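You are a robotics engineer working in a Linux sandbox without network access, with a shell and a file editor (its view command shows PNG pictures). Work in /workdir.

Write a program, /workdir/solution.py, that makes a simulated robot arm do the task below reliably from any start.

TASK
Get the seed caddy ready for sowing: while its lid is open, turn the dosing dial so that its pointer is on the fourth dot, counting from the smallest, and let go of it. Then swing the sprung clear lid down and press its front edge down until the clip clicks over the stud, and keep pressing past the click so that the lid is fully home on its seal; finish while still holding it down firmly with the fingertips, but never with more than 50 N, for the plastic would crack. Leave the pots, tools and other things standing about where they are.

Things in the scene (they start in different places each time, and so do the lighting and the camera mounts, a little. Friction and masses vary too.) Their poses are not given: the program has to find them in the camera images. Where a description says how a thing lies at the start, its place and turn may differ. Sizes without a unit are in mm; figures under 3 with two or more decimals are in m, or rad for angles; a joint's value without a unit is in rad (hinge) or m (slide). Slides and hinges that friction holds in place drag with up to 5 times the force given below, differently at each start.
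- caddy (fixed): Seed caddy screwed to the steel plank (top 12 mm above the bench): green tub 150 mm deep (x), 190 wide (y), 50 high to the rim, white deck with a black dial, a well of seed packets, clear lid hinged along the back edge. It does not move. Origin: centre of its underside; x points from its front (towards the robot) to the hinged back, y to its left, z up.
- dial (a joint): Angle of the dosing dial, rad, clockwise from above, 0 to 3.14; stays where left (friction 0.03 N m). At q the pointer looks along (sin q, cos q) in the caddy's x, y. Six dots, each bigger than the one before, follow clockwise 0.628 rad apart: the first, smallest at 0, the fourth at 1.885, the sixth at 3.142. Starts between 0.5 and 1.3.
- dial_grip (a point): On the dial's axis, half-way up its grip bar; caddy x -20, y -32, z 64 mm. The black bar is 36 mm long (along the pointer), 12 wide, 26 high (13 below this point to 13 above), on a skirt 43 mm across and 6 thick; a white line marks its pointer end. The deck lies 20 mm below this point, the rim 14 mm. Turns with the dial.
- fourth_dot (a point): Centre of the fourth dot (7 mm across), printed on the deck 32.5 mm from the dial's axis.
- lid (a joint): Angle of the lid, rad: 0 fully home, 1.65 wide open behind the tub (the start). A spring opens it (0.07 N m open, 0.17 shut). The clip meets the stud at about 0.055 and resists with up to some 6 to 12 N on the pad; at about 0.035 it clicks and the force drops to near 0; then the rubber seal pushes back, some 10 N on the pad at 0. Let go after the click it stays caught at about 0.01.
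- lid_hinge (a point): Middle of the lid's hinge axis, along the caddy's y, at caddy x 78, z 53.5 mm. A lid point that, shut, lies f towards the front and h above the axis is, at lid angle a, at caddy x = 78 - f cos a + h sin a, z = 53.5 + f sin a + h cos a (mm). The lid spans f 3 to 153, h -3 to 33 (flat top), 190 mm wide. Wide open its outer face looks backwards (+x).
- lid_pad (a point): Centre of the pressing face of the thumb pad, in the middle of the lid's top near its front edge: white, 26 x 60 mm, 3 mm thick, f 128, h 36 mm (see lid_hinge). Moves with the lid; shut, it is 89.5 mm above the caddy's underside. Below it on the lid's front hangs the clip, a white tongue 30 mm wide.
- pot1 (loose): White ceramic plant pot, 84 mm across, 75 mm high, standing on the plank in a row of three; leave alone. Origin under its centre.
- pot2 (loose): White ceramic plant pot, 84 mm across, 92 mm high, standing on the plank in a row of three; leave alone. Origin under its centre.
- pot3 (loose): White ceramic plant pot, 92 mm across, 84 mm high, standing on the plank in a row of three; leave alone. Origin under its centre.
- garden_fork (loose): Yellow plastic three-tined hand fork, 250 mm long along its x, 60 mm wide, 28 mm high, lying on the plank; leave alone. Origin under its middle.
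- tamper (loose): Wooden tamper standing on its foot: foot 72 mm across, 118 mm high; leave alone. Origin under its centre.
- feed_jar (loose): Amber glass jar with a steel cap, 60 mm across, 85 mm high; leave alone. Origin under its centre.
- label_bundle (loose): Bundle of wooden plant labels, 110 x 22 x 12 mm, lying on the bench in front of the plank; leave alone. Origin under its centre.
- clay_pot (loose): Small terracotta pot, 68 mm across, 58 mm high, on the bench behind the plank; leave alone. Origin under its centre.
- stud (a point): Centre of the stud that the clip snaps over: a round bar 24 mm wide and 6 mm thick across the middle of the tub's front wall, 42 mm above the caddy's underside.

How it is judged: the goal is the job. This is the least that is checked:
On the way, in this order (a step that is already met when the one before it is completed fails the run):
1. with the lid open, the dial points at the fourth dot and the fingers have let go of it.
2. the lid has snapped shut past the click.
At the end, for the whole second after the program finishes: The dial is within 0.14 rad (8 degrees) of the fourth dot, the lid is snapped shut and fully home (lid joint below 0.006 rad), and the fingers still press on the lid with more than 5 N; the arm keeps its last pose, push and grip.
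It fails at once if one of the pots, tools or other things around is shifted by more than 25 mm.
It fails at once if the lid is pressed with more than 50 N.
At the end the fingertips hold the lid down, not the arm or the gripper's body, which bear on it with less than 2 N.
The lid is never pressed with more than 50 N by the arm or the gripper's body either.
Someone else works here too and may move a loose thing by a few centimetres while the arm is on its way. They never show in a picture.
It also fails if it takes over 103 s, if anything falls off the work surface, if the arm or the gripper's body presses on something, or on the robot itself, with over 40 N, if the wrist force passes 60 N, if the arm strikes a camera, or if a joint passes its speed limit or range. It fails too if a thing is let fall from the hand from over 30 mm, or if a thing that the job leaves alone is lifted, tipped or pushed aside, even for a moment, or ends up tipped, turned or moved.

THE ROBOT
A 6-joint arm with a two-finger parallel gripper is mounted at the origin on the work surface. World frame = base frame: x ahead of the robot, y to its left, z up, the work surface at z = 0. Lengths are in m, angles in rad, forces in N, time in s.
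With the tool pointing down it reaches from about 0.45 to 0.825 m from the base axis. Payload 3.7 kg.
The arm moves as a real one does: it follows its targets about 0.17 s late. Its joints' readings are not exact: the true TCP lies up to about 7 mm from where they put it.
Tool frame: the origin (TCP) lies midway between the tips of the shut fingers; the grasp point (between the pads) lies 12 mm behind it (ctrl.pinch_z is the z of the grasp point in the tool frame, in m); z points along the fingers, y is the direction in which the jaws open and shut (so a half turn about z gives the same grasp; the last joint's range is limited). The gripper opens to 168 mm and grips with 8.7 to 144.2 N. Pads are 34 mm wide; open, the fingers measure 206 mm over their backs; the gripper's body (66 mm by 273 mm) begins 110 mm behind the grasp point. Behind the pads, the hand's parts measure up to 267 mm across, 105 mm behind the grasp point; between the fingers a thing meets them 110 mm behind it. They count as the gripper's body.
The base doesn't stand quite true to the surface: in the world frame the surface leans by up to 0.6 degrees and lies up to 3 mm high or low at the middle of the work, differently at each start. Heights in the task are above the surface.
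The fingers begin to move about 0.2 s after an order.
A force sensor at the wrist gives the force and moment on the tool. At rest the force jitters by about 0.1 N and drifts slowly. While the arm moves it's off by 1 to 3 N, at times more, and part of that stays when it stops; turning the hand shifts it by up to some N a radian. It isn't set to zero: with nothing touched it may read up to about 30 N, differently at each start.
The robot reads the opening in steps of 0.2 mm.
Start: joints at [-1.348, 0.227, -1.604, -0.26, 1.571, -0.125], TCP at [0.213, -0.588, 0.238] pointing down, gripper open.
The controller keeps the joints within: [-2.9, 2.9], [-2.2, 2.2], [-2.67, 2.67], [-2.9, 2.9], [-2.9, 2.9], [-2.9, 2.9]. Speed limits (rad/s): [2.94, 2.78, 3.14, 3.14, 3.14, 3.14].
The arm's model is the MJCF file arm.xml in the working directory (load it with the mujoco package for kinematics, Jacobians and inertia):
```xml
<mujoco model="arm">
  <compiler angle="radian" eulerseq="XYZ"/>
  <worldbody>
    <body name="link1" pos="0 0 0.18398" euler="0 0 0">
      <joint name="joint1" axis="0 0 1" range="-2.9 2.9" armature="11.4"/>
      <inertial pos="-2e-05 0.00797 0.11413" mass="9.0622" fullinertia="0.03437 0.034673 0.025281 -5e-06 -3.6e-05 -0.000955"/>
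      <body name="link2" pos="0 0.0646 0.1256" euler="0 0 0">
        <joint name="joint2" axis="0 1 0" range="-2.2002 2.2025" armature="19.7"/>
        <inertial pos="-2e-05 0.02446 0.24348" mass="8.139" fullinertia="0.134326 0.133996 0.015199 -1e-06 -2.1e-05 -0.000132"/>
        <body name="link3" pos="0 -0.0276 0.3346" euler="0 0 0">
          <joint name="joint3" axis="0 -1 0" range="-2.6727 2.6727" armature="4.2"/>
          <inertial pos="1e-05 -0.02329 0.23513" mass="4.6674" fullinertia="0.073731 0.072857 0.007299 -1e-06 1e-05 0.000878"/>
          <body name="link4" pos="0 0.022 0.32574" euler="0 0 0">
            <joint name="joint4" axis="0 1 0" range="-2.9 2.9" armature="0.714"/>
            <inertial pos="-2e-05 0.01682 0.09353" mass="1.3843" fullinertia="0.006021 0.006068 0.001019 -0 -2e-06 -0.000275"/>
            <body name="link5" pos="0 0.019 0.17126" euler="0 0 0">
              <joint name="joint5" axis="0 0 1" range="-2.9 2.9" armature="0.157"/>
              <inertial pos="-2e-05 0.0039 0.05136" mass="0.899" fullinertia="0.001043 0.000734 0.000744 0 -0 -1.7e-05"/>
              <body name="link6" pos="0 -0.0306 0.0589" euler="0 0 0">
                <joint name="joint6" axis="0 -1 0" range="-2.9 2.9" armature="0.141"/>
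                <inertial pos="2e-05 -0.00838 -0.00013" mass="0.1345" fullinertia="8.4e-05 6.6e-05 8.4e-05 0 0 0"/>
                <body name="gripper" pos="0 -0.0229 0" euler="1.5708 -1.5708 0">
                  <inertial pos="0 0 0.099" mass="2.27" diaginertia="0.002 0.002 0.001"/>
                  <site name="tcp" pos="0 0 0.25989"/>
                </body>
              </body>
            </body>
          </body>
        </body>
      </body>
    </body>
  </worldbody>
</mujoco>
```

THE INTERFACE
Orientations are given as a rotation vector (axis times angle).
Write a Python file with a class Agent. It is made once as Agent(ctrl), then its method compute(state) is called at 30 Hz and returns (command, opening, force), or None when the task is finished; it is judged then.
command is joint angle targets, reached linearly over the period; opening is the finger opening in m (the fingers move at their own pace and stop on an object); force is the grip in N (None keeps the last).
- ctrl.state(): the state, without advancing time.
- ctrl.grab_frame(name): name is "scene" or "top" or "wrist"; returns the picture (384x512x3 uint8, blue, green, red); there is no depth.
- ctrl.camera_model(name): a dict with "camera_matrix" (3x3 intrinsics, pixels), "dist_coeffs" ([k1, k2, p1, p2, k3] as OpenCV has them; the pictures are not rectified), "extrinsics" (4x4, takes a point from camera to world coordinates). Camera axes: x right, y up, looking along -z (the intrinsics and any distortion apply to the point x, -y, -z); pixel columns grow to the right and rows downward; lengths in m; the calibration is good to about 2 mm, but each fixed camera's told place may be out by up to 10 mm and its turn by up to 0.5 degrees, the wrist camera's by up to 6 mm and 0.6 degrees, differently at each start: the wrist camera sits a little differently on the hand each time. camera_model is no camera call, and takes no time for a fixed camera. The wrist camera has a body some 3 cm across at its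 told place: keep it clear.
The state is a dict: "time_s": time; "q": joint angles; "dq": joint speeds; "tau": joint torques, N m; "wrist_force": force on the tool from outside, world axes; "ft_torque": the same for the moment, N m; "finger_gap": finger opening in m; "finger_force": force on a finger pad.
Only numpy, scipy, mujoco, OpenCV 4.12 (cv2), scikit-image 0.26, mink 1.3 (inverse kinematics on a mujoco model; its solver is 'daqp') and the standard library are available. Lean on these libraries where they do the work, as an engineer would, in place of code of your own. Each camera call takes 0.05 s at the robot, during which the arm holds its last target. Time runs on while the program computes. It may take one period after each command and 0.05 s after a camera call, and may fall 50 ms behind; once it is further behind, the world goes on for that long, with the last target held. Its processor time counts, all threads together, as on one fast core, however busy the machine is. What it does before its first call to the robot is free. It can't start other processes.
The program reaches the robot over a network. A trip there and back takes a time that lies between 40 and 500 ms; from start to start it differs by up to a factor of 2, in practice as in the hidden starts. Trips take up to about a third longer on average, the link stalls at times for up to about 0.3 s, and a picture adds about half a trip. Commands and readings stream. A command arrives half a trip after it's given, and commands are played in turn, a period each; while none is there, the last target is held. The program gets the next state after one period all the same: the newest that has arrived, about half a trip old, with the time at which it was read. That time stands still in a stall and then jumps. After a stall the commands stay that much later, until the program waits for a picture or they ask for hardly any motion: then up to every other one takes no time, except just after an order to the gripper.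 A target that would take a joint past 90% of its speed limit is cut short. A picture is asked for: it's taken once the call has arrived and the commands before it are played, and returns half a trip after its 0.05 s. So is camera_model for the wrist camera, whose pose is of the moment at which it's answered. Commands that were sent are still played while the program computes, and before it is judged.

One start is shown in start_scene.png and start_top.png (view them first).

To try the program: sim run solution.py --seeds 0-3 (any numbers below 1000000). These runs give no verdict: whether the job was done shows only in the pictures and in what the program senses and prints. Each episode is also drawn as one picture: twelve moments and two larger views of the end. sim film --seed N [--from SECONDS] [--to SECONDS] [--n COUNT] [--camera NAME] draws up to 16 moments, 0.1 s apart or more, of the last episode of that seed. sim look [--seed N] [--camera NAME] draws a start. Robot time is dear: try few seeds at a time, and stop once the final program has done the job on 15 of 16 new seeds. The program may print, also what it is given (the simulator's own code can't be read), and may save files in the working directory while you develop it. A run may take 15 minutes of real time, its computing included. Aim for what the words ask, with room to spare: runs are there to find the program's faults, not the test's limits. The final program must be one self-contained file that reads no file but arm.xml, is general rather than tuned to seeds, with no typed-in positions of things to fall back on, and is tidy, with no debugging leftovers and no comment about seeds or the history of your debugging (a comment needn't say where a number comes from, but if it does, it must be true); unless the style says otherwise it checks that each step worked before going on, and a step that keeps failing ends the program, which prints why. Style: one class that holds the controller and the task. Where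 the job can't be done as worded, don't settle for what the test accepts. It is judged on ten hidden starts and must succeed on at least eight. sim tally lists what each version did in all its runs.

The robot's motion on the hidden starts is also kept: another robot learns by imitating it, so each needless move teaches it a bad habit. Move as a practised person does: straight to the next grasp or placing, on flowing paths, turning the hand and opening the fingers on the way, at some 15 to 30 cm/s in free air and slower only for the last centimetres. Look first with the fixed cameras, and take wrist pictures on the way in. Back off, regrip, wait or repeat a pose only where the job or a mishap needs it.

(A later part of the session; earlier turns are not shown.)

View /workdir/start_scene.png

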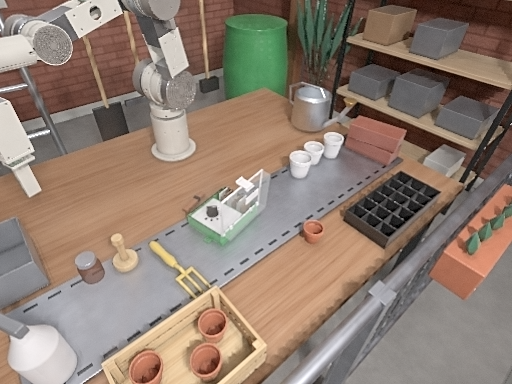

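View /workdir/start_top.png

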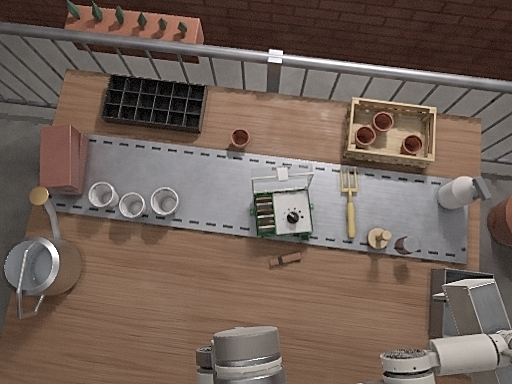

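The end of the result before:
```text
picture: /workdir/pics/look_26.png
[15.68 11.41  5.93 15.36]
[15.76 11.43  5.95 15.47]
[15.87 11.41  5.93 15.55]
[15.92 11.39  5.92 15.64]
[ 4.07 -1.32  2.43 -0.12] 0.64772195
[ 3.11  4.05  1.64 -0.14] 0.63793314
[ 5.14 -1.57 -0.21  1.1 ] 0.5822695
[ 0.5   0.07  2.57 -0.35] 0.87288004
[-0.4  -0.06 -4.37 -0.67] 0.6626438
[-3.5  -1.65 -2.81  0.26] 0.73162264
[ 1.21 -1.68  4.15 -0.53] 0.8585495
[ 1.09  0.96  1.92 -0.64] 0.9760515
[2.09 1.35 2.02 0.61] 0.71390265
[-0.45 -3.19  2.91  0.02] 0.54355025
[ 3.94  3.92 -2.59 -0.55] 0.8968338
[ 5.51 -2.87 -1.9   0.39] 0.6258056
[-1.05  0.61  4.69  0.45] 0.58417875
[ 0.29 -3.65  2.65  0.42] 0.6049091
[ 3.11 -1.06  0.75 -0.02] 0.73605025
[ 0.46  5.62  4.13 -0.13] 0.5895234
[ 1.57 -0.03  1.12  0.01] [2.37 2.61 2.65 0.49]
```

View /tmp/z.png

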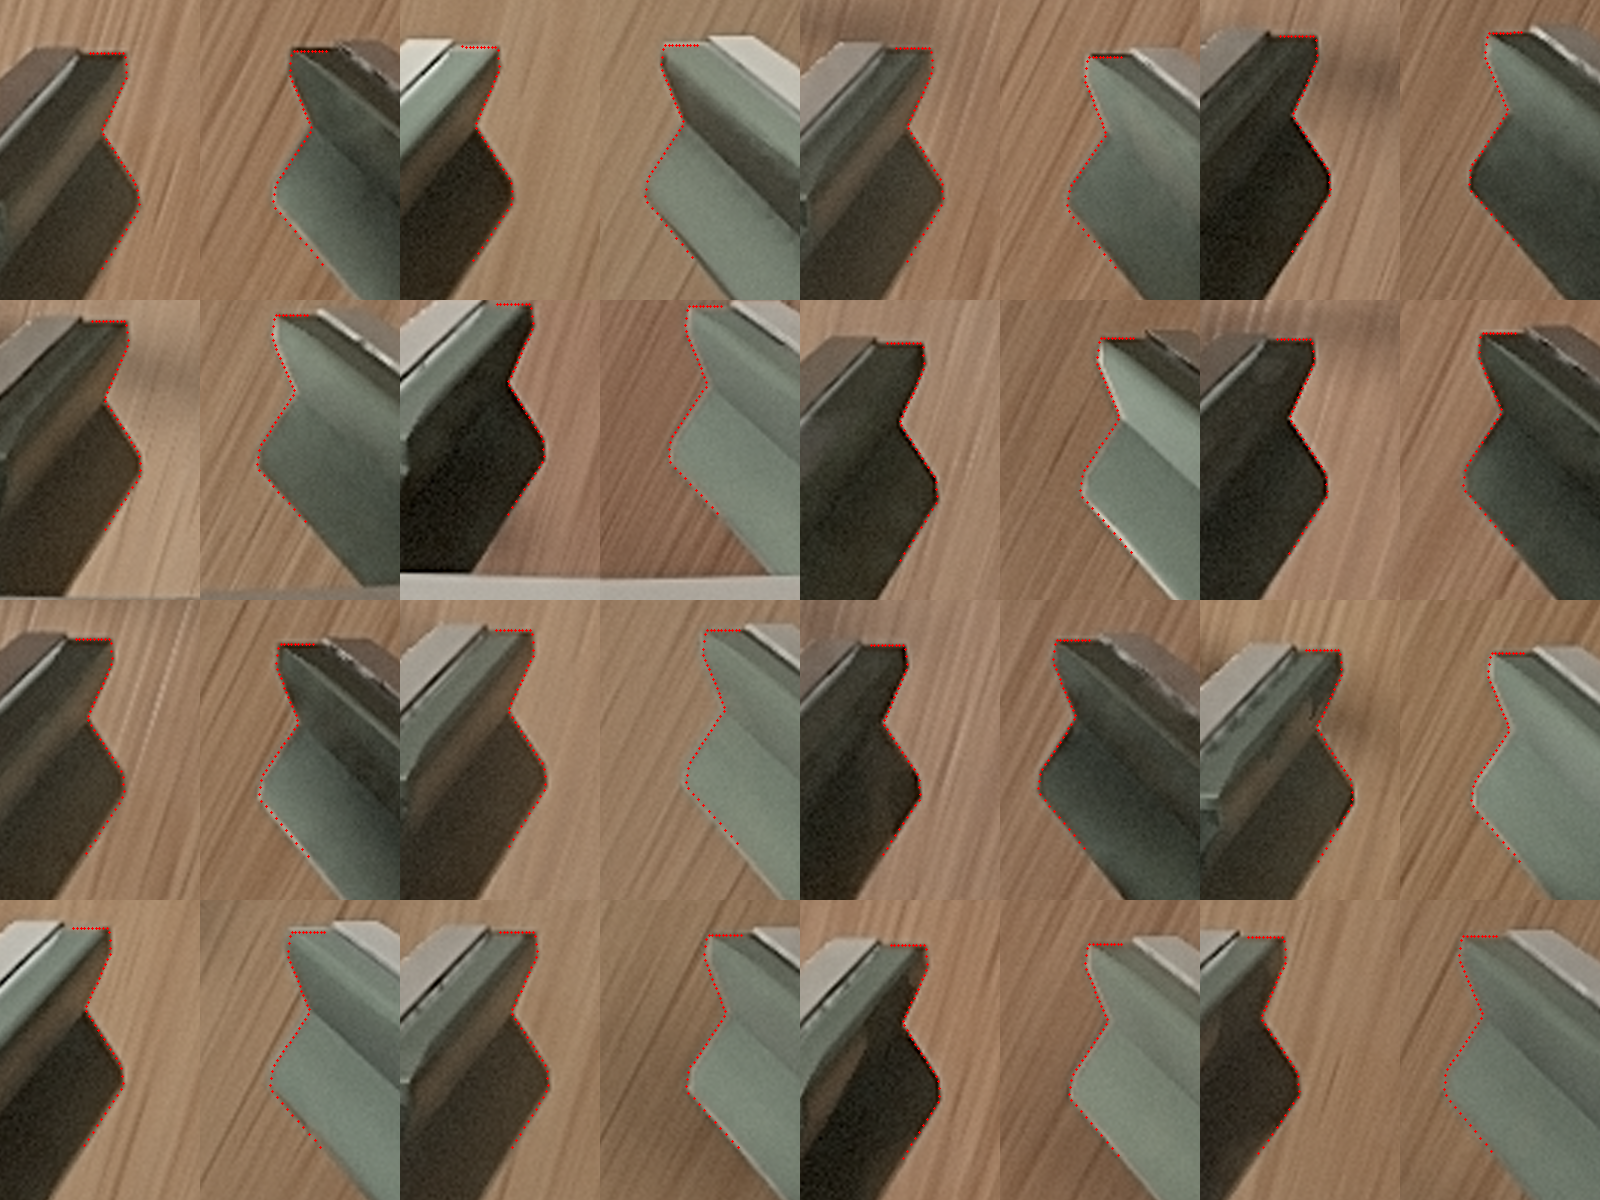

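```bash
cd /workdir; cat > solution.py <<'E'
"""Set the seed caddy's dial to the fourth dot, then shut its lid and hold it home.

The top camera finds the caddy.  The wrist camera, calibrated on the fingertips,
measures it again from the printed dots, which also cancels the arm's own error.
Lengths are in m, angles in rad, forces in N.
"""
from collections import deque

import cv2
import mink
import mujoco
import numpy as np
from scipy.interpolate import BSpline
from scipy.ndimage import gaussian_filter1d, map_coordinates
from scipy.optimize import least_squares, minimize
from scipy.spatial.distance import cdist
from scipy.spatial.transform import Rotation, Slerp

DT = 1 / 30
MM = 1e-3
UP = np.array([0.0, 0.0, 1.0])

# The caddy, in its own frame.
PLANK_TOP = 0.012
DECK_Z = 0.044
BAR_TOP_Z = 0.077
BAR_WIDTH = 0.012
DIAL_AXIS = np.array([-0.020, -0.032, 0.0])
DOT_RING = 0.0325
DOT_ANGLES = np.linspace(0, np.pi, 6)
DIAL_START = (0.5, 1.3)
DIAL_GOAL = DOT_ANGLES[3]
HINGE = np.array([0.078, 0.0, 0.0535])
LID_OPEN = 1.65
LID_LENGTH = 0.153
THUMB_F, THUMB_H = 0.128, 0.036

# Outline of a grooved finger pad, in the tool frame with y from its gripping face.
PAD_OUTLINE = MM * np.array([(16, 7, -1), (16, 0, -1), (11.4, 0, -1), (0, 5.9, -1),
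                             (-11.4, 0, -1), (-16, 0, -1), (-15.7, 0, -26)])
PAD_EDGE_SAMPLES = (10, 3, 12, 12, 3, 10)
TIP_HALF_WIDTH = 0.017

# The work.
FREE_SPEED, SWING_SPEED, NEAR_SPEED = 0.28, 0.16, 0.05
ACCELERATION = 0.7
TURN_SPEED = 1.1
LEAN = np.radians(25)       # keeps the gripper's wide body clear of the open lid
GRASP_Z = 0.063
LOOK_DISTANCE = 0.08
LOOK_GAP, CLEAR_GAP = 0.075, 0.040
GRIP_FORCE = 25.0
DIAL_TOLERANCE = 0.06
PRESS_FROM = 0.10           # lid angle, a little before the clip meets the stud
HOLD_FORCE = 23.0
BUMP_FORCE = 25.0
ATTEMPTS = 3


class StepFailed(Exception):
    """A step did not work, and the program ends."""


class Agent:
    def __init__(self, ctrl):
        cv2.setNumThreads(1)
        self.ctrl = ctrl
        model = mujoco.MjModel.from_xml_path("arm.xml")
        self.planned = mink.Configuration(model)
        self.measured = mink.Configuration(model)
        self.reach = mink.FrameTask("tcp", "site", position_cost=1.0, orientation_cost=0.3)
        self.limits = [mink.ConfigurationLimit(model, min_distance_from_limits=0.03)]
        self.forces = deque(maxlen=4)
        self.state = None
        self.opening = None
        self.wrist_lens = None
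        self.wrist_mount = None     # camera to tool
        self.caddy = None           # x, y, z, yaw in the world
        self.script = self.task()

    def compute(self, state):
        self.state = state
        self.forces.append(np.asarray(state["wrist_force"]))
        try:
            return next(self.script), self.opening, GRIP_FORCE
        except StopIteration:
            return None
        except StepFailed as reason:
            print(f"Stopped: {reason}")
            return None

    # ---------------------------------------------------------------- the task

    def task(self):
        self.planned.update(np.asarray(self.state["q"]))
        self.opening = self.state["finger_gap"]
        dial = self.retry(self.survey)
        self.retry(self.calibrate_wrist)
        yield from self.approach_dial(dial)
        yield from self.set_dial()
        yield from self.swing_lid()
        yield from self.press_lid()

    @staticmethod
    def retry(look):
        """Take a new picture when one could not be read."""
        for _ in range(ATTEMPTS - 1):
            try:
                return look()
            except StepFailed as reason:
                print(f"Looking again: {reason}")
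        return look()

    def approach_dial(self, dial):
        """Cross high over the bench to where the wrist camera sees the whole dial."""
        start, _ = self.tcp(self.planned)
        grasp, turn = self.dial_grasp(dial)
        look = grasp - turn.apply(UP) * LOOK_DISTANCE
        corner = look - turn.apply(UP) * 0.12
        self.opening = LOOK_GAP
        yield from self.travel(self.curve([start, (start + corner) / 2 + 0.03 * UP, corner, look]), turn)
        yield from self.hold(0.15)

    def set_dial(self):
        dial = self.retry(self.read_dial)
        for _ in range(ATTEMPTS):
            yield from self.straddle_bar(dial)
            if (yield from self.grip_bar()):
                yield from self.turn_bar(dial)
            yield from self.release_bar()
            dial = self.retry(self.read_dial)
            if abs(dial - DIAL_GOAL) < DIAL_TOLERANCE:
                print(f"Dial let go at {dial:.3f} rad (fourth dot: {DIAL_GOAL:.3f}).")
                return
        raise StepFailed(f"the dial stays at {dial:.2f} rad, off the fourth dot")

    def straddle_bar(self, dial):
        start, _ = self.tcp(self.planned)
        grasp, turn = self.dial_grasp(dial)
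        lined_up = grasp - turn.apply(UP) * 0.6 * np.linalg.norm(grasp - start)
        points = self.curve([start, lined_up, grasp])
        speeds = np.where(np.linalg.norm(points - grasp, axis=1) < 0.02, NEAR_SPEED, FREE_SPEED)
        self.opening = CLEAR_GAP
        yield from self.travel(points, turn, speeds, turning=(0.0, 0.5))

    def grip_bar(self):
        """Shut the fingers; true if they came to rest on the bar's flat sides."""
        self.opening = 0.0
        gaps = deque(maxlen=3)
        for _ in range(round(2.5 / DT)):
            yield self.planned.q
            gaps.append(self.state["finger_gap"])
            if np.ptp(gaps) < 0.3 * MM and abs(gaps[-1] - BAR_WIDTH) < 4 * MM:
                return True
        return False

    def turn_bar(self, dial):
        grasp, turn = self.dial_grasp(DIAL_GOAL)
        yield from self.travel(np.tile(grasp, (60, 1)), turn, limit=45.0)

    def release_bar(self):
        self.opening = CLEAR_GAP
        for _ in range(round(2.5 / DT)):
            yield self.planned.q
            if self.state["finger_gap"] > BAR_WIDTH + 5 * MM:
                return
        raise StepFailed("the fingers did not open")

    def swing_lid(self):
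        """Reach over the lid with shut fingers and bring it down by its thumb pad."""
        start = self.to_caddy(self.tcp(self.planned)[0])
        over = HINGE[2] + LID_LENGTH + 0.035
        arc = np.array([self.tip_on_lid(a) for a in np.linspace(LID_OPEN + 0.05, PRESS_FROM, 120)])
        behind = arc[0] + [0.025, 0, -0.004]
        loop = self.curve([start, start + [-0.01, 0, 0.06], (0.0, -0.015, over), (0.10, 0, over),
                           (behind[0], 0, over), behind, arc[0]])
        speeds = np.r_[np.full(len(loop) - 1, FREE_SPEED), np.full(len(arc), SWING_SPEED)]
        points = self.to_world(np.vstack([loop[:-1], arc]))
        for command in self.travel(points, self.hand_turn(0.0, 0.0), speeds, turning=(0.05, 0.45)):
            if self.to_caddy(self.tcp(self.planned)[0])[2] > BAR_TOP_Z + 0.03:
                self.opening = 0.0
            yield command

    def press_lid(self):
        yield from self.hold(0.6)
        zero = np.mean(self.forces, axis=0)
        angle = PRESS_FROM
        while angle > -0.08 and (self.forces[-1] - zero)[2] < 16:
            angle -= 0.002 * DT / THUMB_F
            yield self.solve(self.to_world(self.tip_on_lid(angle)), self.hand_turn(0.0, 0.0))
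        yield from self.hold(2.0)

    # ---------------------------------------------------------------- geometry

    def to_world(self, points, caddy=None):
        caddy = self.caddy if caddy is None else caddy
        return points @ Rotation.from_rotvec(caddy[3] * UP).as_matrix().T + caddy[:3]

    def to_caddy(self, points):
        return (points - self.caddy[:3]) @ Rotation.from_rotvec(self.caddy[3] * UP).as_matrix()

    @staticmethod
    def on_dial(angle, along, z, across=0.0):
        """Caddy points given along and across a pointer that stands at the angle."""
        sin, cos = np.sin(angle), np.cos(angle)
        return DIAL_AXIS + np.stack(np.broadcast_arrays(along * sin - across * cos,
                                                        along * cos + across * sin, z), axis=-1)

    def hand_turn(self, heading, lean):
        """Fingers down, camera side towards a heading in the caddy, wrist leaning away from it."""
        return Rotation.from_euler("ZYX", [self.caddy[3] + heading, -lean, np.pi])

    def dial_grasp(self, dial):
        return self.to_world(DIAL_AXIS + GRASP_Z * UP), self.hand_turn(np.pi / 2 - dial, LEAN)

    @staticmethod
    def tip_on_lid(angle):
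        """The TCP, in the caddy, with the upright fingers' near edge on the thumb pad."""
        f = THUMB_F + 0.008
        sin, cos = np.sin(angle), np.cos(angle)
        return HINGE + [TIP_HALF_WIDTH - f * cos + THUMB_H * sin, 0.0, f * sin + THUMB_H * cos]

    # ------------------------------------------------------------------ motion

    @staticmethod
    def tcp(configuration):
        pose = configuration.get_transform_frame_to_world("tcp", "site")
        return pose.translation().copy(), Rotation.from_matrix(pose.rotation().as_matrix())

    def tool_frame(self):
        """Tool to world, by the latest joint readings."""
        self.measured.update(np.asarray(self.state["q"]))
        return self.measured.get_transform_frame_to_world("tcp", "site").as_matrix()

    def solve(self, point, turn):
        """Joint targets for a TCP pose near the last one."""
        self.reach.set_target(mink.SE3.from_rotation_and_translation(
            mink.SO3.from_matrix(turn.as_matrix()), point))
        for _ in range(2):
            velocity = mink.solve_ik(self.planned, [self.reach], DT, "daqp", damping=1e-6, limits=self.limits)
            self.planned.integrate_inplace(velocity, DT)
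        if np.linalg.norm(self.reach.compute_error(self.planned)) > 0.005:
            raise StepFailed(f"the arm cannot reach {np.round(point, 3)}")
        return self.planned.q

    def hold(self, seconds):
        for _ in range(round(seconds / DT)):
            yield self.planned.q

    @staticmethod
    def curve(corners):
        """Points along a smooth path from the first corner to the last, rounding the others."""
        knots = np.r_[0, 0, np.linspace(0, 1, len(corners) - 1), 1, 1]
        return BSpline(knots, np.array(corners, float), 2)(np.linspace(0, 1, 40 * len(corners)))

    @staticmethod
    def schedule(points, angles, speeds):
        """The (fractional) path index at each period, within speed and acceleration limits."""
        moves = np.diff(points, axis=0)
        steps = np.hypot(np.linalg.norm(moves, axis=1), np.diff(angles) * FREE_SPEED / TURN_SPEED) + 1e-9
        bends = np.linalg.norm(np.diff(moves / steps[:, None], axis=0), axis=1) / steps[1:]
        caps = np.minimum(np.square(speeds), np.r_[0, ACCELERATION / (bends + 1e-9), 0])
        gain = 2 * ACCELERATION * np.r_[0, np.cumsum(steps)]
        pace = np.sqrt(np.min(caps + np.abs(gain[:, None] - gain), axis=1))
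        times = np.r_[0, np.cumsum(2 * steps / (pace[1:] + pace[:-1]))]
        ticks = np.arange(-2 * DT, times[-1] + 4 * DT, DT)
        eased = gaussian_filter1d(np.interp(ticks, times, gain), 1.5, mode="nearest", radius=3)
        return np.interp(eased, gain, np.arange(len(points)))

    def travel(self, points, turn, speeds=FREE_SPEED, turning=(0.0, 1.0), limit=BUMP_FORCE):
        """Follow the points, turning the hand over the given share of them; stop at a bump."""
        first = self.tcp(self.planned)[1]
        blend = Slerp([0, 1], Rotation.concatenate([first, turn]))
        index = np.arange(len(points))
        shares = np.sin(np.interp(index / index[-1], turning, (0, np.pi / 2))) ** 2
        zero = np.mean(self.forces, axis=0)
        for at in self.schedule(points, shares * (first.inv() * turn).magnitude(), speeds):
            force = np.linalg.norm(np.mean(self.forces, axis=0) - zero)
            if force > limit:
                raise StepFailed(f"the hand met something, with {force:.0f} N")
            point = np.array([np.interp(at, index, axis) for axis in points.T])
            yield self.solve(point, blend(np.interp(at, index, shares)))

    # ------------------------------------------------------------------ vision

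    @staticmethod
    def project(points, lens, pose):
        """Pixels of points (any leading shape) for a camera at the pose."""
        local = (points.reshape(-1, 3) - pose[:3, 3]) @ pose[:3, :3] * [1, -1, -1]
        pixels, _ = cv2.projectPoints(local, np.zeros(3), np.zeros(3), np.asarray(lens["camera_matrix"]),
                                      np.asarray(lens["dist_coeffs"]))
        return pixels.reshape(*points.shape[:-1], 2)

    @staticmethod
    def sample(plane, pixels):
        return map_coordinates(plane, [pixels[..., 1], pixels[..., 0]], order=1, mode="nearest")

    def grey_picture(self, camera):
        picture = self.ctrl.grab_frame(camera)
        self.state = self.ctrl.state()
        return cv2.cvtColor(picture, cv2.COLOR_BGR2GRAY).astype(np.float32)

    def survey(self):
        """Match a plan of the caddy to the top picture; returns a rough dial angle."""
        lens = self.ctrl.camera_model("top")
        pose = np.asarray(lens["extrinsics"])
        grey = self.grey_picture("top")
        cell = 0.003
        bench = np.stack(np.meshgrid(np.arange(0.30, 0.95, cell), np.arange(-0.45, 0.45, cell),
                                     PLANK_TOP + DECK_Z, indexing="ij"), axis=-1)[:, :, 0]
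        view = self.sample(grey, self.project(bench, lens, pose))
        half = 42
        dx, dy = np.mgrid[-half:half + 1, -half:half + 1] * cell
        matches = []
        for yaw in np.radians(np.arange(-60, 61, 3)):
            x, y = dx * np.cos(yaw) + dy * np.sin(yaw), dy * np.cos(yaw) - dx * np.sin(yaw)
            tub = (abs(x + 0.003) < 0.078) & (abs(y) < 0.096)
            deck = (abs(x) < 0.071) & (abs(y + 0.031) < 0.060)
            deck &= np.hypot(x - DIAL_AXIS[0], y - DIAL_AXIS[1]) > 0.0215
            scores = cv2.matchTemplate(view, deck.astype(np.float32), cv2.TM_CCOEFF_NORMED,
                                       mask=tub.astype(np.uint8))
            _, score, _, (col, row) = cv2.minMaxLoc(np.nan_to_num(scores, posinf=0.0))
            matches.append((score, *bench[row + half, col + half, :2], PLANK_TOP, yaw))
        score, *caddy = max(matches)
        if score < 0.55:
            raise StepFailed(f"the caddy is not in the top picture (best match {score:.2f})")
        self.caddy = np.array(caddy)
        return self.find_pointer(grey, lens, pose, DIAL_START)[0]

    def calibrate_wrist(self):
        """Shift and roll the wrist camera's told mount until the pads' outlines fit its picture."""
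        self.wrist_lens = self.ctrl.camera_model("wrist")
        told = np.linalg.inv(self.tool_frame()) @ np.asarray(self.wrist_lens["extrinsics"])
        picture = self.ctrl.grab_frame("wrist").astype(np.float32)
        planes = cv2.split(cv2.GaussianBlur(np.log(picture + 15), (0, 0), 0.7))
        outline, ahead = [], []
        for side in (-1, 1):
            corners = (PAD_OUTLINE + [0, self.state["finger_gap"] / 2, 0]) * [1, side, 1]
            for a, b, count in zip(corners, corners[1:], PAD_EDGE_SAMPLES):
                along = np.linspace(a, b, 2 * count + 1)
                outline.extend(along[1::2])
                ahead.extend(along[2::2])
        outline = np.array(outline)
        tangents = self.project(np.array(ahead), self.wrist_lens, told) - self.project(outline, self.wrist_lens, told)
        across = 0.7 * tangents[:, ::-1] * [1, -1] / np.linalg.norm(tangents, axis=1, keepdims=True)

        def contrast(points, pose):
            pixels = self.project(points, self.wrist_lens, pose)
            steps = [self.sample(p, pixels + across) - self.sample(p, pixels - across) for p in planes]
            return np.sqrt(np.linalg.norm(steps, axis=0)).mean(axis=-1)

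        def mount(error):
            pose = told.copy()
            pose[:3, 3] += error[:3]
            pose[:3] = Rotation.from_rotvec(error[3] * UP).as_matrix() @ pose[:3]
            return pose

        shifts = MM * np.mgrid[-8:9, -8:9, -6:7:2].reshape(3, -1).T
        guess = np.r_[shifts[np.argmax(contrast(outline - shifts[:, None], told))], 0.0]
        simplex = np.vstack([guess, guess + np.diag([0.5 * MM, 0.5 * MM, 0.5 * MM, 0.005])])
        fit = minimize(lambda error: -contrast(outline, mount(error)), guess, method="Nelder-Mead",
                       options={"initial_simplex": simplex, "xatol": 1e-4, "fatol": 1e-3})
        if -fit.fun < 0.35:
            raise StepFailed("the fingertips are not in the wrist picture")
        self.wrist_mount = mount(fit.x)

    def read_dial(self):
        """Refine the caddy's pose on a wrist picture of the dots; returns the dial's angle."""
        grey = self.grey_picture("wrist")
        pose = self.tool_frame() @ self.wrist_mount
        self.fit_dots(self.find_spots(grey), pose)
        dial, contrast = self.find_pointer(grey, self.wrist_lens, pose, (-0.2, np.pi + 0.2))
        if contrast < 25:
            raise StepFailed("the dial's pointer is not in the wrist picture")
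        return dial

    @staticmethod
    def find_spots(grey):
        """Centres of the small round dark spots on a lighter ground."""
        ground = cv2.morphologyEx(cv2.GaussianBlur(grey, (0, 0), 1.0), cv2.MORPH_CLOSE,
                                  cv2.getStructuringElement(cv2.MORPH_ELLIPSE, (19, 19)))
        _, _, stats, centres = cv2.connectedComponentsWithStats((grey < 0.6 * ground).astype(np.uint8))
        width, height, area = stats[:, 2:].T
        return centres[(area >= 8) & (area < 260) & (area > 0.5 * np.maximum(width, height) ** 2)]

    def fit_dots(self, spots, pose):
        dots = self.on_dial(DOT_ANGLES, DOT_RING, DECK_Z)

        def pixels(caddy):
            return self.project(self.to_world(dots, caddy), self.wrist_lens, pose)

        expected = pixels(self.caddy)
        shifts = (spots[:, None] - expected).reshape(-1, 2)
        shifts = shifts[np.linalg.norm(shifts, axis=1) < 60]
        if len(shifts) == 0:
            raise StepFailed("the dial's dots are not in the wrist picture")
        near = 7.0
        distances = min((cdist(expected + shift, spots) for shift in shifts),
                        key=lambda d: np.minimum(d.min(axis=1), 2 * near).sum())
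        seen = distances.min(axis=1) < near
        if seen.sum() < 4:
            raise StepFailed(f"only {seen.sum()} of the dial's dots are in the wrist picture")
        found = spots[distances.argmin(axis=1)]
        fit = least_squares(lambda caddy: (pixels(caddy) - found)[seen].ravel(), self.caddy)
        if np.abs(fit.fun).max() > 1.5:
            raise StepFailed("the spots in the wrist picture do not fit the dial's dots")
        self.caddy = fit.x

    def find_pointer(self, grey, lens, pose, span):
        """The dial angle at which the bar's top shows a light line between dark sides."""
        angles = np.arange(*span, 0.005)
        points = self.on_dial(angles[:, None, None], MM * np.arange(6.0, 17.0)[:, None], BAR_TOP_Z,
                              MM * np.array([-4.0, -1.0, 0.0, 1.0, 4.0]))
        shades = self.sample(grey, self.project(self.to_world(points), lens, pose))
        lines = shades[..., 1:4].mean(axis=-1) - shades[..., [0, 4]].max(axis=-1)
        contrasts = gaussian_filter1d(lines.mean(axis=-1), 6)
        return angles[np.argmax(contrasts)], contrasts.max()
E
cat > dev/tail.py <<'E'


import pickle as _p
_A=Agent
class _C:
    def __init__(s,c,L): s.c=c;s.L=L
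    def state(s): return s.c.state()
    def camera_model(s,n):
        m=s.c.camera_model(n);s.L['cam'][n]=m;return m
    def grab_frame(s,n):
        i=s.c.grab_frame(n);s.L['pics'].append((n,i,s.c.state()));return i
class Agent(_A):
    def __init__(s,c):
        s.L=dict(cam={},pics=[],log=[],reads=[]);super().__init__(_C(c,s.L))
    def survey(s):
        r=super().survey();print('survey',np.round(s.caddy,4),round(r,3));return r
    def read_dial(s,*a,**k):
        b=s.caddy.copy();r=super().read_dial(*a,**k);print('read',s.state['time_s'],np.round(s.caddy,4),round(r,3));s.L['reads'].append((b,s.caddy.copy(),r));return r
    def compute(s,st):
        r=super().compute(st)
        g=s.script;ph=[]
        while g is not None and hasattr(g,'gi_code'): ph.append(g.gi_code.co_name);g=g.gi_yieldfrom
        s.L['log'].append((st,r,'/'.join(ph[1:])))
        if r is None:
            s.L['caddy']=s.caddy;s.L['mount']=s.wrist_mount
            k=int(abs(s.L['cam']['top']['extrinsics'][0][3])*1e6)%100000
            _p.dump(s.L,open(f'dev/log_{k}.pkl','wb'));print('log',k)
        return r
E
cat > dev/off.py <<'E'
import sys,pickle,time,numpy as np;sys.path.insert(0,'.')
import solution as S
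np.set_printoptions(precision=3,suppress=True,linewidth=160)
class C:
    def __init__(s,d):s.d=d
    def state(s):return s.d['state']
    def grab_frame(s,n):return s.d[n][0]
    def camera_model(s,n):return s.d[n][1]
def mk(d):
    a=S.Agent(C(d));a.state=d['state'];a.forces.append(np.zeros(3));a.planned.update(d['state']['q']);return a
def dry(a,q):
    o=[];A=[]
    for g in(a.approach_dial(q),a.straddle_bar(q),a.turn_bar(q),a.swing_lid()):
        Q=np.array(list(g));A+=list(Q);o.append(len(Q)/30)
    A=np.array(A);print(np.array(o),A.min(0),A.max(0),abs(np.diff(A,axis=0)).max()*30,abs(np.diff(A,2,axis=0)).max()*900)
for k in(763,6653,93743):
    d=pickle.load(open(f'dev/start_{k}.pkl','rb'));a=mk(d)
    t=time.time();q=a.survey();t1=time.time();a.calibrate_wrist();print(a.caddy,q,a.wrist_mount[:3,3]*1e3,t1-t,time.time()-t1)
    dry(a,q)
for x in(.53,.66):
  for y in(-.17,.17):
    for yaw in(-.65,.4):
      a=mk(d);a.caddy=np.array([x,y,.012,yaw]);print(a.caddy,end=' ')
      try:dry(a,.5)
      except S.StepFailed as e:print(e)
E
python dev/off.py
```

```text
[ 0.609  0.03   0.012 -0.471] 1.1950000000000007 [  93.813  -13.378 -218.145] 0.35196566581726074 0.3106229305267334
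[3.7   1.167 1.233 3.9  ] [-1.348 -0.56  -2.562 -1.884  1.249 -0.125] [ 0.06   0.669 -0.993 -0.063  1.603  0.797] 1.6384255117588142 8.170164102611466
[0.579 0.048 0.012 0.105] 0.7500000000000002 [  92.8     -8.272 -218.903] 0.3027675151824951 0.12485027313232422
[4.133 1.167 1.633 3.9  ] [-1.348 -0.397 -2.479 -1.922  1.518 -1.328] [-0.016  0.632 -1.055 -0.087  1.995  0.114] 1.931766974579594 8.719334276515834
[ 0.531 -0.048  0.012 -0.262] 0.8800000000000003 [  94.55   -14.944 -220.414] 0.33843994140625 0.1071004867553711
[3.567 1.167 1.533 3.9  ] [-1.348 -0.621 -2.643 -2.09   1.415 -0.991] [-0.199  0.596 -1.3   -0.165  1.942  0.343] 2.14515714731649 7.598123846332205
[ 0.53  -0.17   0.012 -0.65 ] [3.3   1.167 1.867 3.9  ] [-1.348 -0.424 -2.581 -2.026  1.327 -1.22 ] [-0.354  0.591 -1.217 -0.14   1.983  0.564] 1.8260969170616947 7.659563654318435
[ 0.53  -0.17   0.012  0.4  ] [4.    1.167 1.867 3.9  ] [-1.348 -0.071 -2.459 -1.689  1.571 -2.279] [-0.26   0.49  -1.33   0.025  2.007 -0.078] 1.6808004006129296 6.930431127646619
[ 0.53   0.17   0.012 -0.65 ] the arm cannot reach [0.413 0.075 0.236]
[0.53  0.17  0.012 0.4  ] [4.7   1.167 1.867 3.9  ] [-1.348 -0.453 -2.558 -1.986  1.561 -1.709] [ 0.224  0.591 -1.184 -0.13   2.007  0.021] 2.0754493871169766 8.180156766347736
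[ 0.66  -0.17   0.012 -0.65 ] [3.5   1.167 1.867 3.9  ] [-1.348 -0.126 -2.175 -1.702  1.298 -1.019] [-0.271  1.056 -0.286  0.234  1.948  0.645] 2.5046672943706105 14.649698012913165
[ 0.66  -0.17   0.012  0.4  ] [4.233 1.167 1.867 3.9  ] [-1.348  0.136 -2.053 -1.495  1.571 -2.152] [-0.219  0.927 -0.533  0.124  2.007 -0.041] 2.0864090723041837 11.05719319409092
[ 0.66   0.17   0.012 -0.65 ] [4.333 1.167 1.867 3.9  ] [-1.348 -0.495 -2.384 -1.718  1.152 -0.366] [ 0.329  0.804 -0.755  0.033  1.737  1.266] 1.5296590669395949 7.878549331942786
[0.66  0.17  0.012 0.4  ] the arm cannot reach [0.819 0.237 0.233]
```

```bash
cd /workdir; python - <<'E'
s=open('solution.py').read()
s=s.replace("""        look = grasp - turn.apply(UP) * LOOK_DISTANCE
        corner = look - turn.apply(UP) * 0.12
""","""        look = grasp + LOOK_HEIGHT * UP
        corner = look + 0.10 * UP
""").replace("LOOK_DISTANCE = 0.08","LOOK_HEIGHT = 0.06").replace("grasp - turn.apply(UP) * 0.6 * np.linalg.norm(grasp - start)","grasp + 0.6 * (start - grasp) * UP")
s=s.replace("LOOK_GAP, CLEAR_GAP = 0.075","LOOK_GAP, CLEAR_GAP = 0.085")
open('solution.py','w').write(s)
E
sed -i 's/for x in(.53,.66)/for x in(.51,.63)/; s/for y in(-.17,.17)/for y in(-.17,0,.17)/; s/for yaw in(-.65,.4)/for yaw,q in((-.65,.5),(-.65,1),(-.2,1.3),(.3,.5))/; s/dry(a,.5)/dry(a,q)/' dev/off.py; python dev/off.py
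cat solution.py dev/tail.py > dev/run.py; sim run dev/run.py --seeds 1
```

```text
[ 0.609  0.03   0.012 -0.471] 1.1950000000000007 [  93.813  -13.378 -218.145] 0.3591148853302002 0.1657726764678955
[3.733 1.067 1.233 3.9  ] [-1.348 -0.314 -2.431 -1.884  1.249 -0.125] [ 0.06   0.669 -0.993 -0.063  1.595  0.797] 1.6384255117588675 8.170164102614663
[0.579 0.048 0.012 0.105] 0.7500000000000002 [  92.8     -8.272 -218.903] 0.26693034172058105 0.11879563331604004
[4.267 1.067 1.633 3.9  ] [-1.348 -0.342 -2.479 -1.922  1.518 -1.244] [-0.016  0.632 -1.055 -0.087  1.987  0.114] 1.9317669745785149 8.719334276518232
[ 0.531 -0.048  0.012 -0.262] 0.8800000000000003 [  94.55   -14.944 -220.414] 0.31505441665649414 0.09170413017272949
[3.667 1.067 1.533 3.9  ] [-1.348 -0.41  -2.641 -2.09   1.415 -0.9  ] [-0.199  0.596 -1.3   -0.165  1.921  0.343] 2.14515714731655 7.598123846333005
[ 0.51  -0.17   0.012 -0.65 ] [3.367 1.067 1.867 3.9  ] [-1.348 -0.322 -2.641 -2.09   1.333 -1.161] [-0.372  0.596 -1.303 -0.165  1.975  0.547] 1.9551571440440085 7.381428390638156
[ 0.51  -0.17   0.012 -0.65 ] [3.1   1.067 1.433 3.9  ] [-1.348 -0.338 -2.643 -2.09   1.333 -0.548] [-0.372  0.596 -1.303 -0.165  1.809  0.547] 1.9551571440416438 7.381428390636358
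[ 0.51  -0.17   0.012 -0.2  ] [3.133 1.067 1.133 3.9  ] [-1.348 -0.289 -2.618 -2.042  1.571 -0.745] [-0.402  0.591 -1.276 -0.158  1.877 -0.02 ] 2.2143373848106584 7.827777360871191
[ 0.51  -0.17   0.012  0.3  ] [4.    1.067 1.867 3.9  ] [-1.348 -0.139 -2.546 -1.801  1.571 -2.167] [-0.288  0.495 -1.379 -0.148  2.007 -0.073] 1.8607264356733366 6.971576401031809
[ 0.51   0.     0.012 -0.65 ] the arm cannot reach [ 0.47  -0.024  0.184]
[ 0.51   0.     0.012 -0.65 ] the arm cannot reach [ 0.462 -0.041  0.206]
[ 0.51   0.     0.012 -0.2  ] the arm cannot reach [ 0.475 -0.046  0.196]
[0.51  0.    0.012 0.3  ] the arm cannot reach [ 0.5   -0.036  0.075]
[ 0.51   0.17   0.012 -0.65 ] the arm cannot reach [0.47  0.142 0.184]
[ 0.51   0.17   0.012 -0.65 ] [4.033 1.067 1.433 3.9  ] [-1.348 -0.691 -2.643 -2.042  1.142 -0.125] [ 0.432  0.57  -1.515 -0.213  1.592  1.378] 1.64432004684669 5.125788161997269
[ 0.51   0.17   0.012 -0.2  ] the arm cannot reach [0.484 0.143 0.138]
[0.51  0.17  0.012 0.3  ] [4.767 1.067 1.867 3.9  ] [-1.348 -0.58  -2.618 -2.059  1.5   -1.524] [ 0.206  0.593 -1.271 -0.157  2.007  0.153] 2.1942233146199275 7.812637824294
[ 0.63  -0.17   0.012 -0.65 ] [3.567 1.067 1.867 3.9  ] [-1.348 -0.069 -2.273 -1.77   1.303 -0.989] [-0.287  0.872 -0.636  0.078  1.942  0.63 ] 2.0783194783052017 10.329281829719283
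[ 0.63  -0.17   0.012 -0.65 ] [3.3   1.067 1.433 3.9  ] [-1.348 -0.074 -2.281 -1.769  1.303 -0.4  ] [-0.287  0.872 -0.636  0.078  1.751  0.63 ] 2.0783194785093917 10.329281831439607
[ 0.63  -0.17   0.012 -0.2  ] [3.367 1.067 1.133 3.9  ] [-1.348 -0.042 -2.241 -1.738  1.53  -0.589] [-0.345  0.924 -0.541  0.118  1.824  0.087] 2.287911478651167 11.359206447572712
[ 0.63  -0.17   0.012  0.3  ] [4.2   1.067 1.867 3.9  ] [-1.348  0.028 -2.178 -1.603  1.571 -2.039] [-0.245  0.82  -0.73   0.04   2.007 -0.035] 1.9175958183430253 10.06955380000447
[ 0.63   0.     0.012 -0.65 ] [3.967 1.067 1.867 3.9  ] [-1.348 -0.258 -2.364 -1.837  1.206 -0.677] [ 0.04   0.705 -0.932 -0.039  1.855  0.959] 1.6047813509392794 8.05442959732382
[ 0.63   0.     0.012 -0.65 ] [3.733 1.067 1.433 3.9  ] [-1.348 -0.255 -2.374 -1.837  1.206 -0.125] [ 0.04   0.705 -0.932 -0.039  1.611  0.959] 1.604781350939366 8.054429597363589
[ 0.63   0.     0.012 -0.2  ] [3.767 1.067 1.133 3.9  ] [-1.348 -0.226 -2.344 -1.812  1.392 -0.286] [-0.078  0.804 -0.761  0.026  1.702  0.399] 2.009796869390985 10.01665497066927
[0.63  0.    0.012 0.3  ] [4.5   1.067 1.867 3.9  ] [-1.348 -0.159 -2.302 -1.76   1.571 -1.791] [-0.034  0.789 -0.785  0.016  2.007 -0.004] 1.975721279067555 10.074626388394304
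[ 0.63   0.17   0.012 -0.65 ] [4.4   1.067 1.867 3.9  ] [-1.348 -0.403 -2.308 -1.787  1.15  -0.337] [ 0.345  0.689 -0.955 -0.046  1.724  1.284] 1.3362984260512367 6.870823998228093
[ 0.63   0.17   0.012 -0.65 ] [4.2   1.067 1.433 3.9  ] [-1.348 -0.395 -2.28  -1.747  1.15  -0.125] [ 0.345  0.689 -0.955 -0.046  1.586  1.284] 1.3362984260511235 6.870823998231989
[ 0.63   0.17   0.012 -0.2  ] [4.233 1.067 1.133 3.9  ] [-1.348 -0.37  -2.281 -1.77   1.271 -0.125] [ 0.26   0.851 -0.674  0.062  1.592  0.725] 1.9945975587244091 9.945745834508756
[0.63  0.17  0.012 0.3  ] [4.9   1.067 1.867 3.9  ] [-1.348 -0.321 -2.242 -1.74   1.515 -1.489] [ 0.177  0.925 -0.54   0.119  2.006  0.119] 2.29078003567453 11.351605230455874
seed 1: ran (11.94 s, 0.48 s of it while the program computed)
  peaks (forces smoothed over 0.04 s; joint_speed as a share of its limit): {'wrist_N': 30.84, 'joint_speed': 0.42}
  printed:
    survey [0.579  0.048  0.012  0.1047] 0.75
    read 5.7417 [0.5831 0.0339 0.0079 0.0788] 0.795
    Looking again: only 3 of the dial's dots are in the wrist picture
    Looking again: only 3 of the dial's dots are in the wrist picture
    Stopped: only 3 of the dial's dots are in the wrist picture
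    log 6653
seed 1 drawn, picture: /workdir/pics/film_4_1.png
1 run
```

```bash
cd /workdir; cat > dev/show.py <<'E'
import sys,pickle,numpy as np,mujoco,cv2
np.set_printoptions(precision=1,suppress=True,linewidth=170,floatmode='fixed')
m=mujoco.MjModel.from_xml_path('arm.xml');d=mujoco.MjData(m)
L=pickle.load(open(f'dev/log_{sys.argv[1]}.pkl','rb'));c=L['caddy']
R=np.array([[np.cos(c[3]),-np.sin(c[3]),0],[np.sin(c[3]),np.cos(c[3]),0],[0,0,1]])
def fk(q):
    d.qpos[:]=q;mujoco.mj_kinematics(m,d);return (d.site_xpos[0]-c[:3])@R*1e3
t0,t1,n=float(sys.argv[2]),float(sys.argv[3]),int(sys.argv[4]);f0=None
for st,r,ph in L['log'][::n]:
    if r and t0<=st['time_s']<=t1:
        if f0 is None:f0=st['wrist_force']
        print(f"{st['time_s']:.2f}",fk(r[0]),fk(st['q']),(st['wrist_force']-f0)@R,f"{st['finger_gap']*1e3:.1f} {st['finger_force']:.0f}",ph[-18:])
P=[p[1] for p in L['pics'][2:4]]
cv2.imwrite('/tmp/z.png',cv2.resize(cv2.hconcat(P),None,fx=1.8,fy=1.8,interpolation=cv2.INTER_CUBIC))
E
python dev/show.py 6653 4.6 12 2
```

View /tmp/z.png

```text
4.61 [-35.8 -37.9 189.8] [-65.3 -80.5 224.4] [0.0 0.0 0.0] 84.9 0 proach_dial/travel
4.69 [-31.5 -31.6 180.6] [-58.6 -70.8 219.5] [ 0.1 -1.1 -1.8] 84.9 0 proach_dial/travel
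4.76 [-27.7 -26.2 169.9] [-53.3 -63.3 214.9] [-0.7 -0.6 -0.6] 84.9 0 proach_dial/travel
4.82 [-24.9 -22.2 158.3] [-48.8 -56.9 210.4] [-1.3  0.5 -1.1] 84.9 0 proach_dial/travel
4.88 [-23.2 -19.8 147.4] [-43.8 -49.8 204.6] [-1.0 -0.1 -0.5] 84.9 0 proach_dial/travel
4.95 [-22.5 -18.6 138.3] [-38.9 -43.0 197.8] [-2.2 -0.6 -0.9] 84.9 0 proach_dial/travel
5.01 [-22.2 -18.2 132.0] [-34.8 -37.3 190.9] [-1.5  0.5  0.3] 84.9 0 proach_dial/travel
5.08 [-22.1 -18.2 128.7] [-30.5 -31.3 181.6] [-1.6  1.1 -0.3] 84.9 0 proach_dial/travel
5.16 [-22.1 -18.1 127.4] [-26.3 -25.2 168.0] [-0.9 -0.5 -0.4] 84.9 0 proach_dial/travel
5.22 [-22.1 -18.1 127.1] [-24.4 -21.6 156.3] [-0.1  2.0 -1.3] 84.9 0 proach_dial/travel
5.28 [-22.1 -18.1 127.1] [-23.6 -19.6 146.8] [-1.2  0.2 -2.9] 84.9 0 approach_dial/hold
5.36 [-22.1 -18.1 127.1] [-23.4 -18.1 136.9] [-0.9 -0.3 -2.7] 84.9 0 approach_dial/hold
5.41 [-22.1 -18.2 127.1] [-23.4 -17.6 132.3] [-1.6  0.1 -3.5] 84.9 0 traddle_bar/travel
5.80 [-22.1 -18.3 126.8] [-21.5 -17.9 128.9] [-1.2  0.4 -1.0] 84.9 0 traddle_bar/travel
5.86 [-22.0 -19.2 125.1] [-21.7 -18.0 128.4] [-1.2  0.2 -1.2] 84.9 0 traddle_bar/travel
5.93 [-21.7 -21.1 121.3] [-21.9 -18.0 127.9] [-1.3  0.5 -1.3] 84.9 0 traddle_bar/travel
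6.01 [-21.3 -23.4 115.7] [-22.0 -18.1 127.5] [-1.5  0.6 -1.1] 84.9 0 traddle_bar/travel
6.07 [-20.9 -25.9 108.4] [-22.0 -18.2 127.4] [-1.3  0.5 -1.0] 84.9 0 traddle_bar/travel
6.14 [-20.6 -28.4  99.1] [-21.8 -18.5 127.1] [-1.4  1.0 -0.7] 82.4 0 traddle_bar/travel
6.19 [-20.3 -30.0  90.5] [-21.5 -19.1 126.4] [-1.2  1.1 -0.7] 76.4 0 traddle_bar/travel
6.26 [-20.2 -30.8  84.5] [-21.1 -20.2 124.6] [-1.0  1.3 -0.1] 66.8 0 traddle_bar/travel
6.33 [-20.1 -31.2  80.5] [-20.2 -22.1 120.9] [-1.2  0.7 -0.6] 55.4 0 traddle_bar/travel
6.40 [-20.1 -31.5  77.1] [-19.6 -24.4 115.3] [-0.9  1.6  1.0] 45.4 0 traddle_bar/travel
6.47 [-20.0 -31.7  73.8] [-19.7 -26.7 105.9] [-0.4  0.1 -1.2] 41.1 0 traddle_bar/travel
6.52 [-20.0 -31.9  70.5] [-20.0 -27.7  99.8] [-1.4 -0.1 -1.1] 40.5 0 traddle_bar/travel
6.60 [-20.0 -32.0  67.2] [-20.9 -29.2  88.5] [-1.2  0.4 -3.1] 40.1 0 traddle_bar/travel
6.66 [-20.0 -32.0  64.5] [-21.3 -29.9  82.7] [-1.7 -0.1 -2.6] 40.0 0 traddle_bar/travel
6.73 [-20.0 -32.0  63.3] [-21.1 -30.6  78.1] [-1.6 -0.5 -1.4] 40.0 0 traddle_bar/travel
6.80 [-20.0 -32.0  63.0] [-20.4 -31.2  75.7] [-1.2  0.8 -2.0] 40.0 0 traddle_bar/travel
6.86 [-20.0 -32.0  63.0] [-19.8 -31.6  73.8] [-0.7  1.2 -0.9] 40.0 0 set_dial/grip_bar
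6.94 [-20.0 -32.0  63.0] [-19.5 -31.9  70.2] [-1.0  0.9 -0.6] 40.0 0 set_dial/grip_bar
7.01 [-20.0 -32.0  63.0] [-19.8 -31.9  67.0] [-1.3  0.1 -1.4] 40.0 0 set_dial/grip_bar
7.07 [-20.0 -32.0  63.0] [-20.2 -31.8  64.6] [-0.9 -0.1 -1.9] 40.0 0 set_dial/grip_bar
7.12 [-20.0 -32.0  63.0] [-20.4 -31.7  63.2] [-1.5  0.8 -1.3] 40.0 0 set_dial/grip_bar
7.21 [-20.0 -32.0  63.0] [-20.2 -31.8  63.0] [-1.5  0.2 -1.4] 40.0 0 set_dial/grip_bar
7.28 [-20.0 -32.0  63.0] [-20.0 -31.9  63.2] [-1.1 -0.0 -1.1] 39.4 0 set_dial/grip_bar
7.34 [-20.0 -32.0  63.0] [-19.9 -32.0  63.3] [-1.3  0.6 -1.0] 32.6 0 set_dial/grip_bar
7.39 [-20.0 -32.0  63.0] [-19.9 -32.0  63.4] [-1.4  0.2 -1.0] 25.7 0 set_dial/grip_bar
7.47 [-20.0 -32.0  63.0] [-19.8 -32.0  63.4] [ 2.7 -0.9 -2.3] 12.9 5 set_dial/grip_bar
7.54 [-20.0 -32.0  63.0] [-19.8 -32.0  63.4] [-0.1  1.9 -0.9] 12.0 25 set_dial/grip_bar
7.59 [-20.0 -32.0  63.0] [-19.8 -32.0  63.4] [-0.1  1.9 -0.9] 12.0 25 al/turn_bar/travel
7.67 [-20.0 -32.0  63.0] [-19.8 -32.0  63.4] [ 0.0  2.0 -0.8] 12.0 25 al/turn_bar/travel
7.72 [-20.0 -32.0  63.0] [-19.8 -32.0  63.4] [ 0.1  2.0 -0.7] 12.0 25 al/turn_bar/travel
7.80 [-20.0 -32.0  63.0] [-19.8 -32.0  63.4] [-0.6  1.7  1.5] 12.0 25 al/turn_bar/travel
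7.87 [-20.0 -32.0  63.0] [-19.8 -32.0  63.4] [-1.5  1.6  2.5] 12.0 25 al/turn_bar/travel
7.94 [-20.0 -32.0  63.0] [-19.8 -32.1  63.4] [-3.6  2.3  2.7] 12.0 25 al/turn_bar/travel
7.99 [-20.0 -32.0  63.0] [-19.8 -32.1  63.4] [-3.1  2.2  1.2] 12.0 25 al/turn_bar/travel
8.07 [-20.0 -32.0  63.0] [-19.8 -32.1  63.4] [-0.4  5.3 -4.2] 12.0 25 al/turn_bar/travel
8.13 [-20.0 -32.0  63.0] [-19.8 -32.1  63.4] [ 1.2  5.8 -5.8] 12.0 25 al/turn_bar/travel
8.21 [-20.0 -32.0  63.0] [-19.8 -32.2  63.4] [-0.2  6.6 -6.4] 12.0 25 al/turn_bar/travel
8.26 [-20.0 -32.0  63.0] [-19.8 -32.2  63.4] [-1.5  5.8 -5.2] 12.0 25 al/turn_bar/travel
8.34 [-20.0 -32.0  63.0] [-19.8 -32.2  63.4] [-3.7  5.5 -2.3] 12.0 25 al/turn_bar/travel
8.40 [-20.0 -32.0  63.0] [-19.7 -32.3  63.4] [-6.7  5.7  3.2] 12.0 25 al/turn_bar/travel
8.45 [-20.0 -32.0  63.0] [-19.7 -32.3  63.4] [-10.2   5.3   7.7] 12.0 25 al/turn_bar/travel
8.53 [-20.0 -32.0  63.0] [-19.6 -32.3  63.4] [-17.1   4.7  15.6] 12.0 25 al/turn_bar/travel
8.61 [-20.0 -32.0  63.0] [-19.6 -32.3  63.3] [-18.6   5.2  18.7] 12.0 25 al/turn_bar/travel
8.68 [-20.0 -32.0  63.0] [-19.6 -32.3  63.3] [-19.5   4.2  19.9] 12.0 25 al/turn_bar/travel
8.74 [-20.0 -32.0  63.0] [-19.6 -32.4  63.3] [-19.3   3.3  21.6] 12.0 25 al/turn_bar/travel
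8.79 [-20.0 -32.0  63.0] [-19.7 -32.4  63.3] [-19.0   3.8  22.5] 12.0 25 al/turn_bar/travel
8.87 [-20.0 -32.0  63.0] [-19.7 -32.4  63.4] [-20.2   3.8  23.6] 12.0 25 al/turn_bar/travel
8.94 [-20.0 -32.0  63.0] [-19.8 -32.4  63.4] [-7.5  2.0 17.7] 12.0 25 al/turn_bar/travel
9.01 [-20.0 -32.0  63.0] [-19.8 -32.4  63.4] [-6.7  1.2 17.0] 12.0 25 al/turn_bar/travel
9.07 [-20.0 -32.0  63.0] [-19.9 -32.4  63.4] [-5.3  0.5 16.2] 12.0 25 al/turn_bar/travel
9.13 [-20.0 -32.0  63.0] [-19.9 -32.4  63.5] [-2.8 -0.6 10.0] 12.0 25 al/turn_bar/travel
9.20 [-20.0 -32.0  63.0] [-19.9 -32.4  63.6] [ 3.7 -2.1  3.5] 12.0 25 t_dial/release_bar
9.28 [-20.0 -32.0  63.0] [-19.9 -32.5  63.6] [ 2.7 -1.9  2.8] 12.0 25 t_dial/release_bar
9.32 [-20.0 -32.0  63.0] [-19.9 -32.5  63.6] [ 2.3 -1.8  3.7] 12.0 25 t_dial/release_bar
9.41 [-20.0 -32.0  63.0] [-19.9 -32.5  63.5] [-0.2 -0.6  7.0] 12.0 25 t_dial/release_bar
9.45 [-20.0 -32.0  63.0] [-19.9 -32.5  63.5] [-0.6 -0.3  7.9] 12.0 25 t_dial/release_bar
9.54 [-20.0 -32.0  63.0] [-19.9 -32.5  63.5] [-1.0  1.1  8.9] 12.0 25 t_dial/release_bar
9.60 [-20.0 -32.0  63.0] [-20.3 -32.5  63.0] [-0.3  0.7 -0.2] 14.5 0 t_dial/release_bar
```

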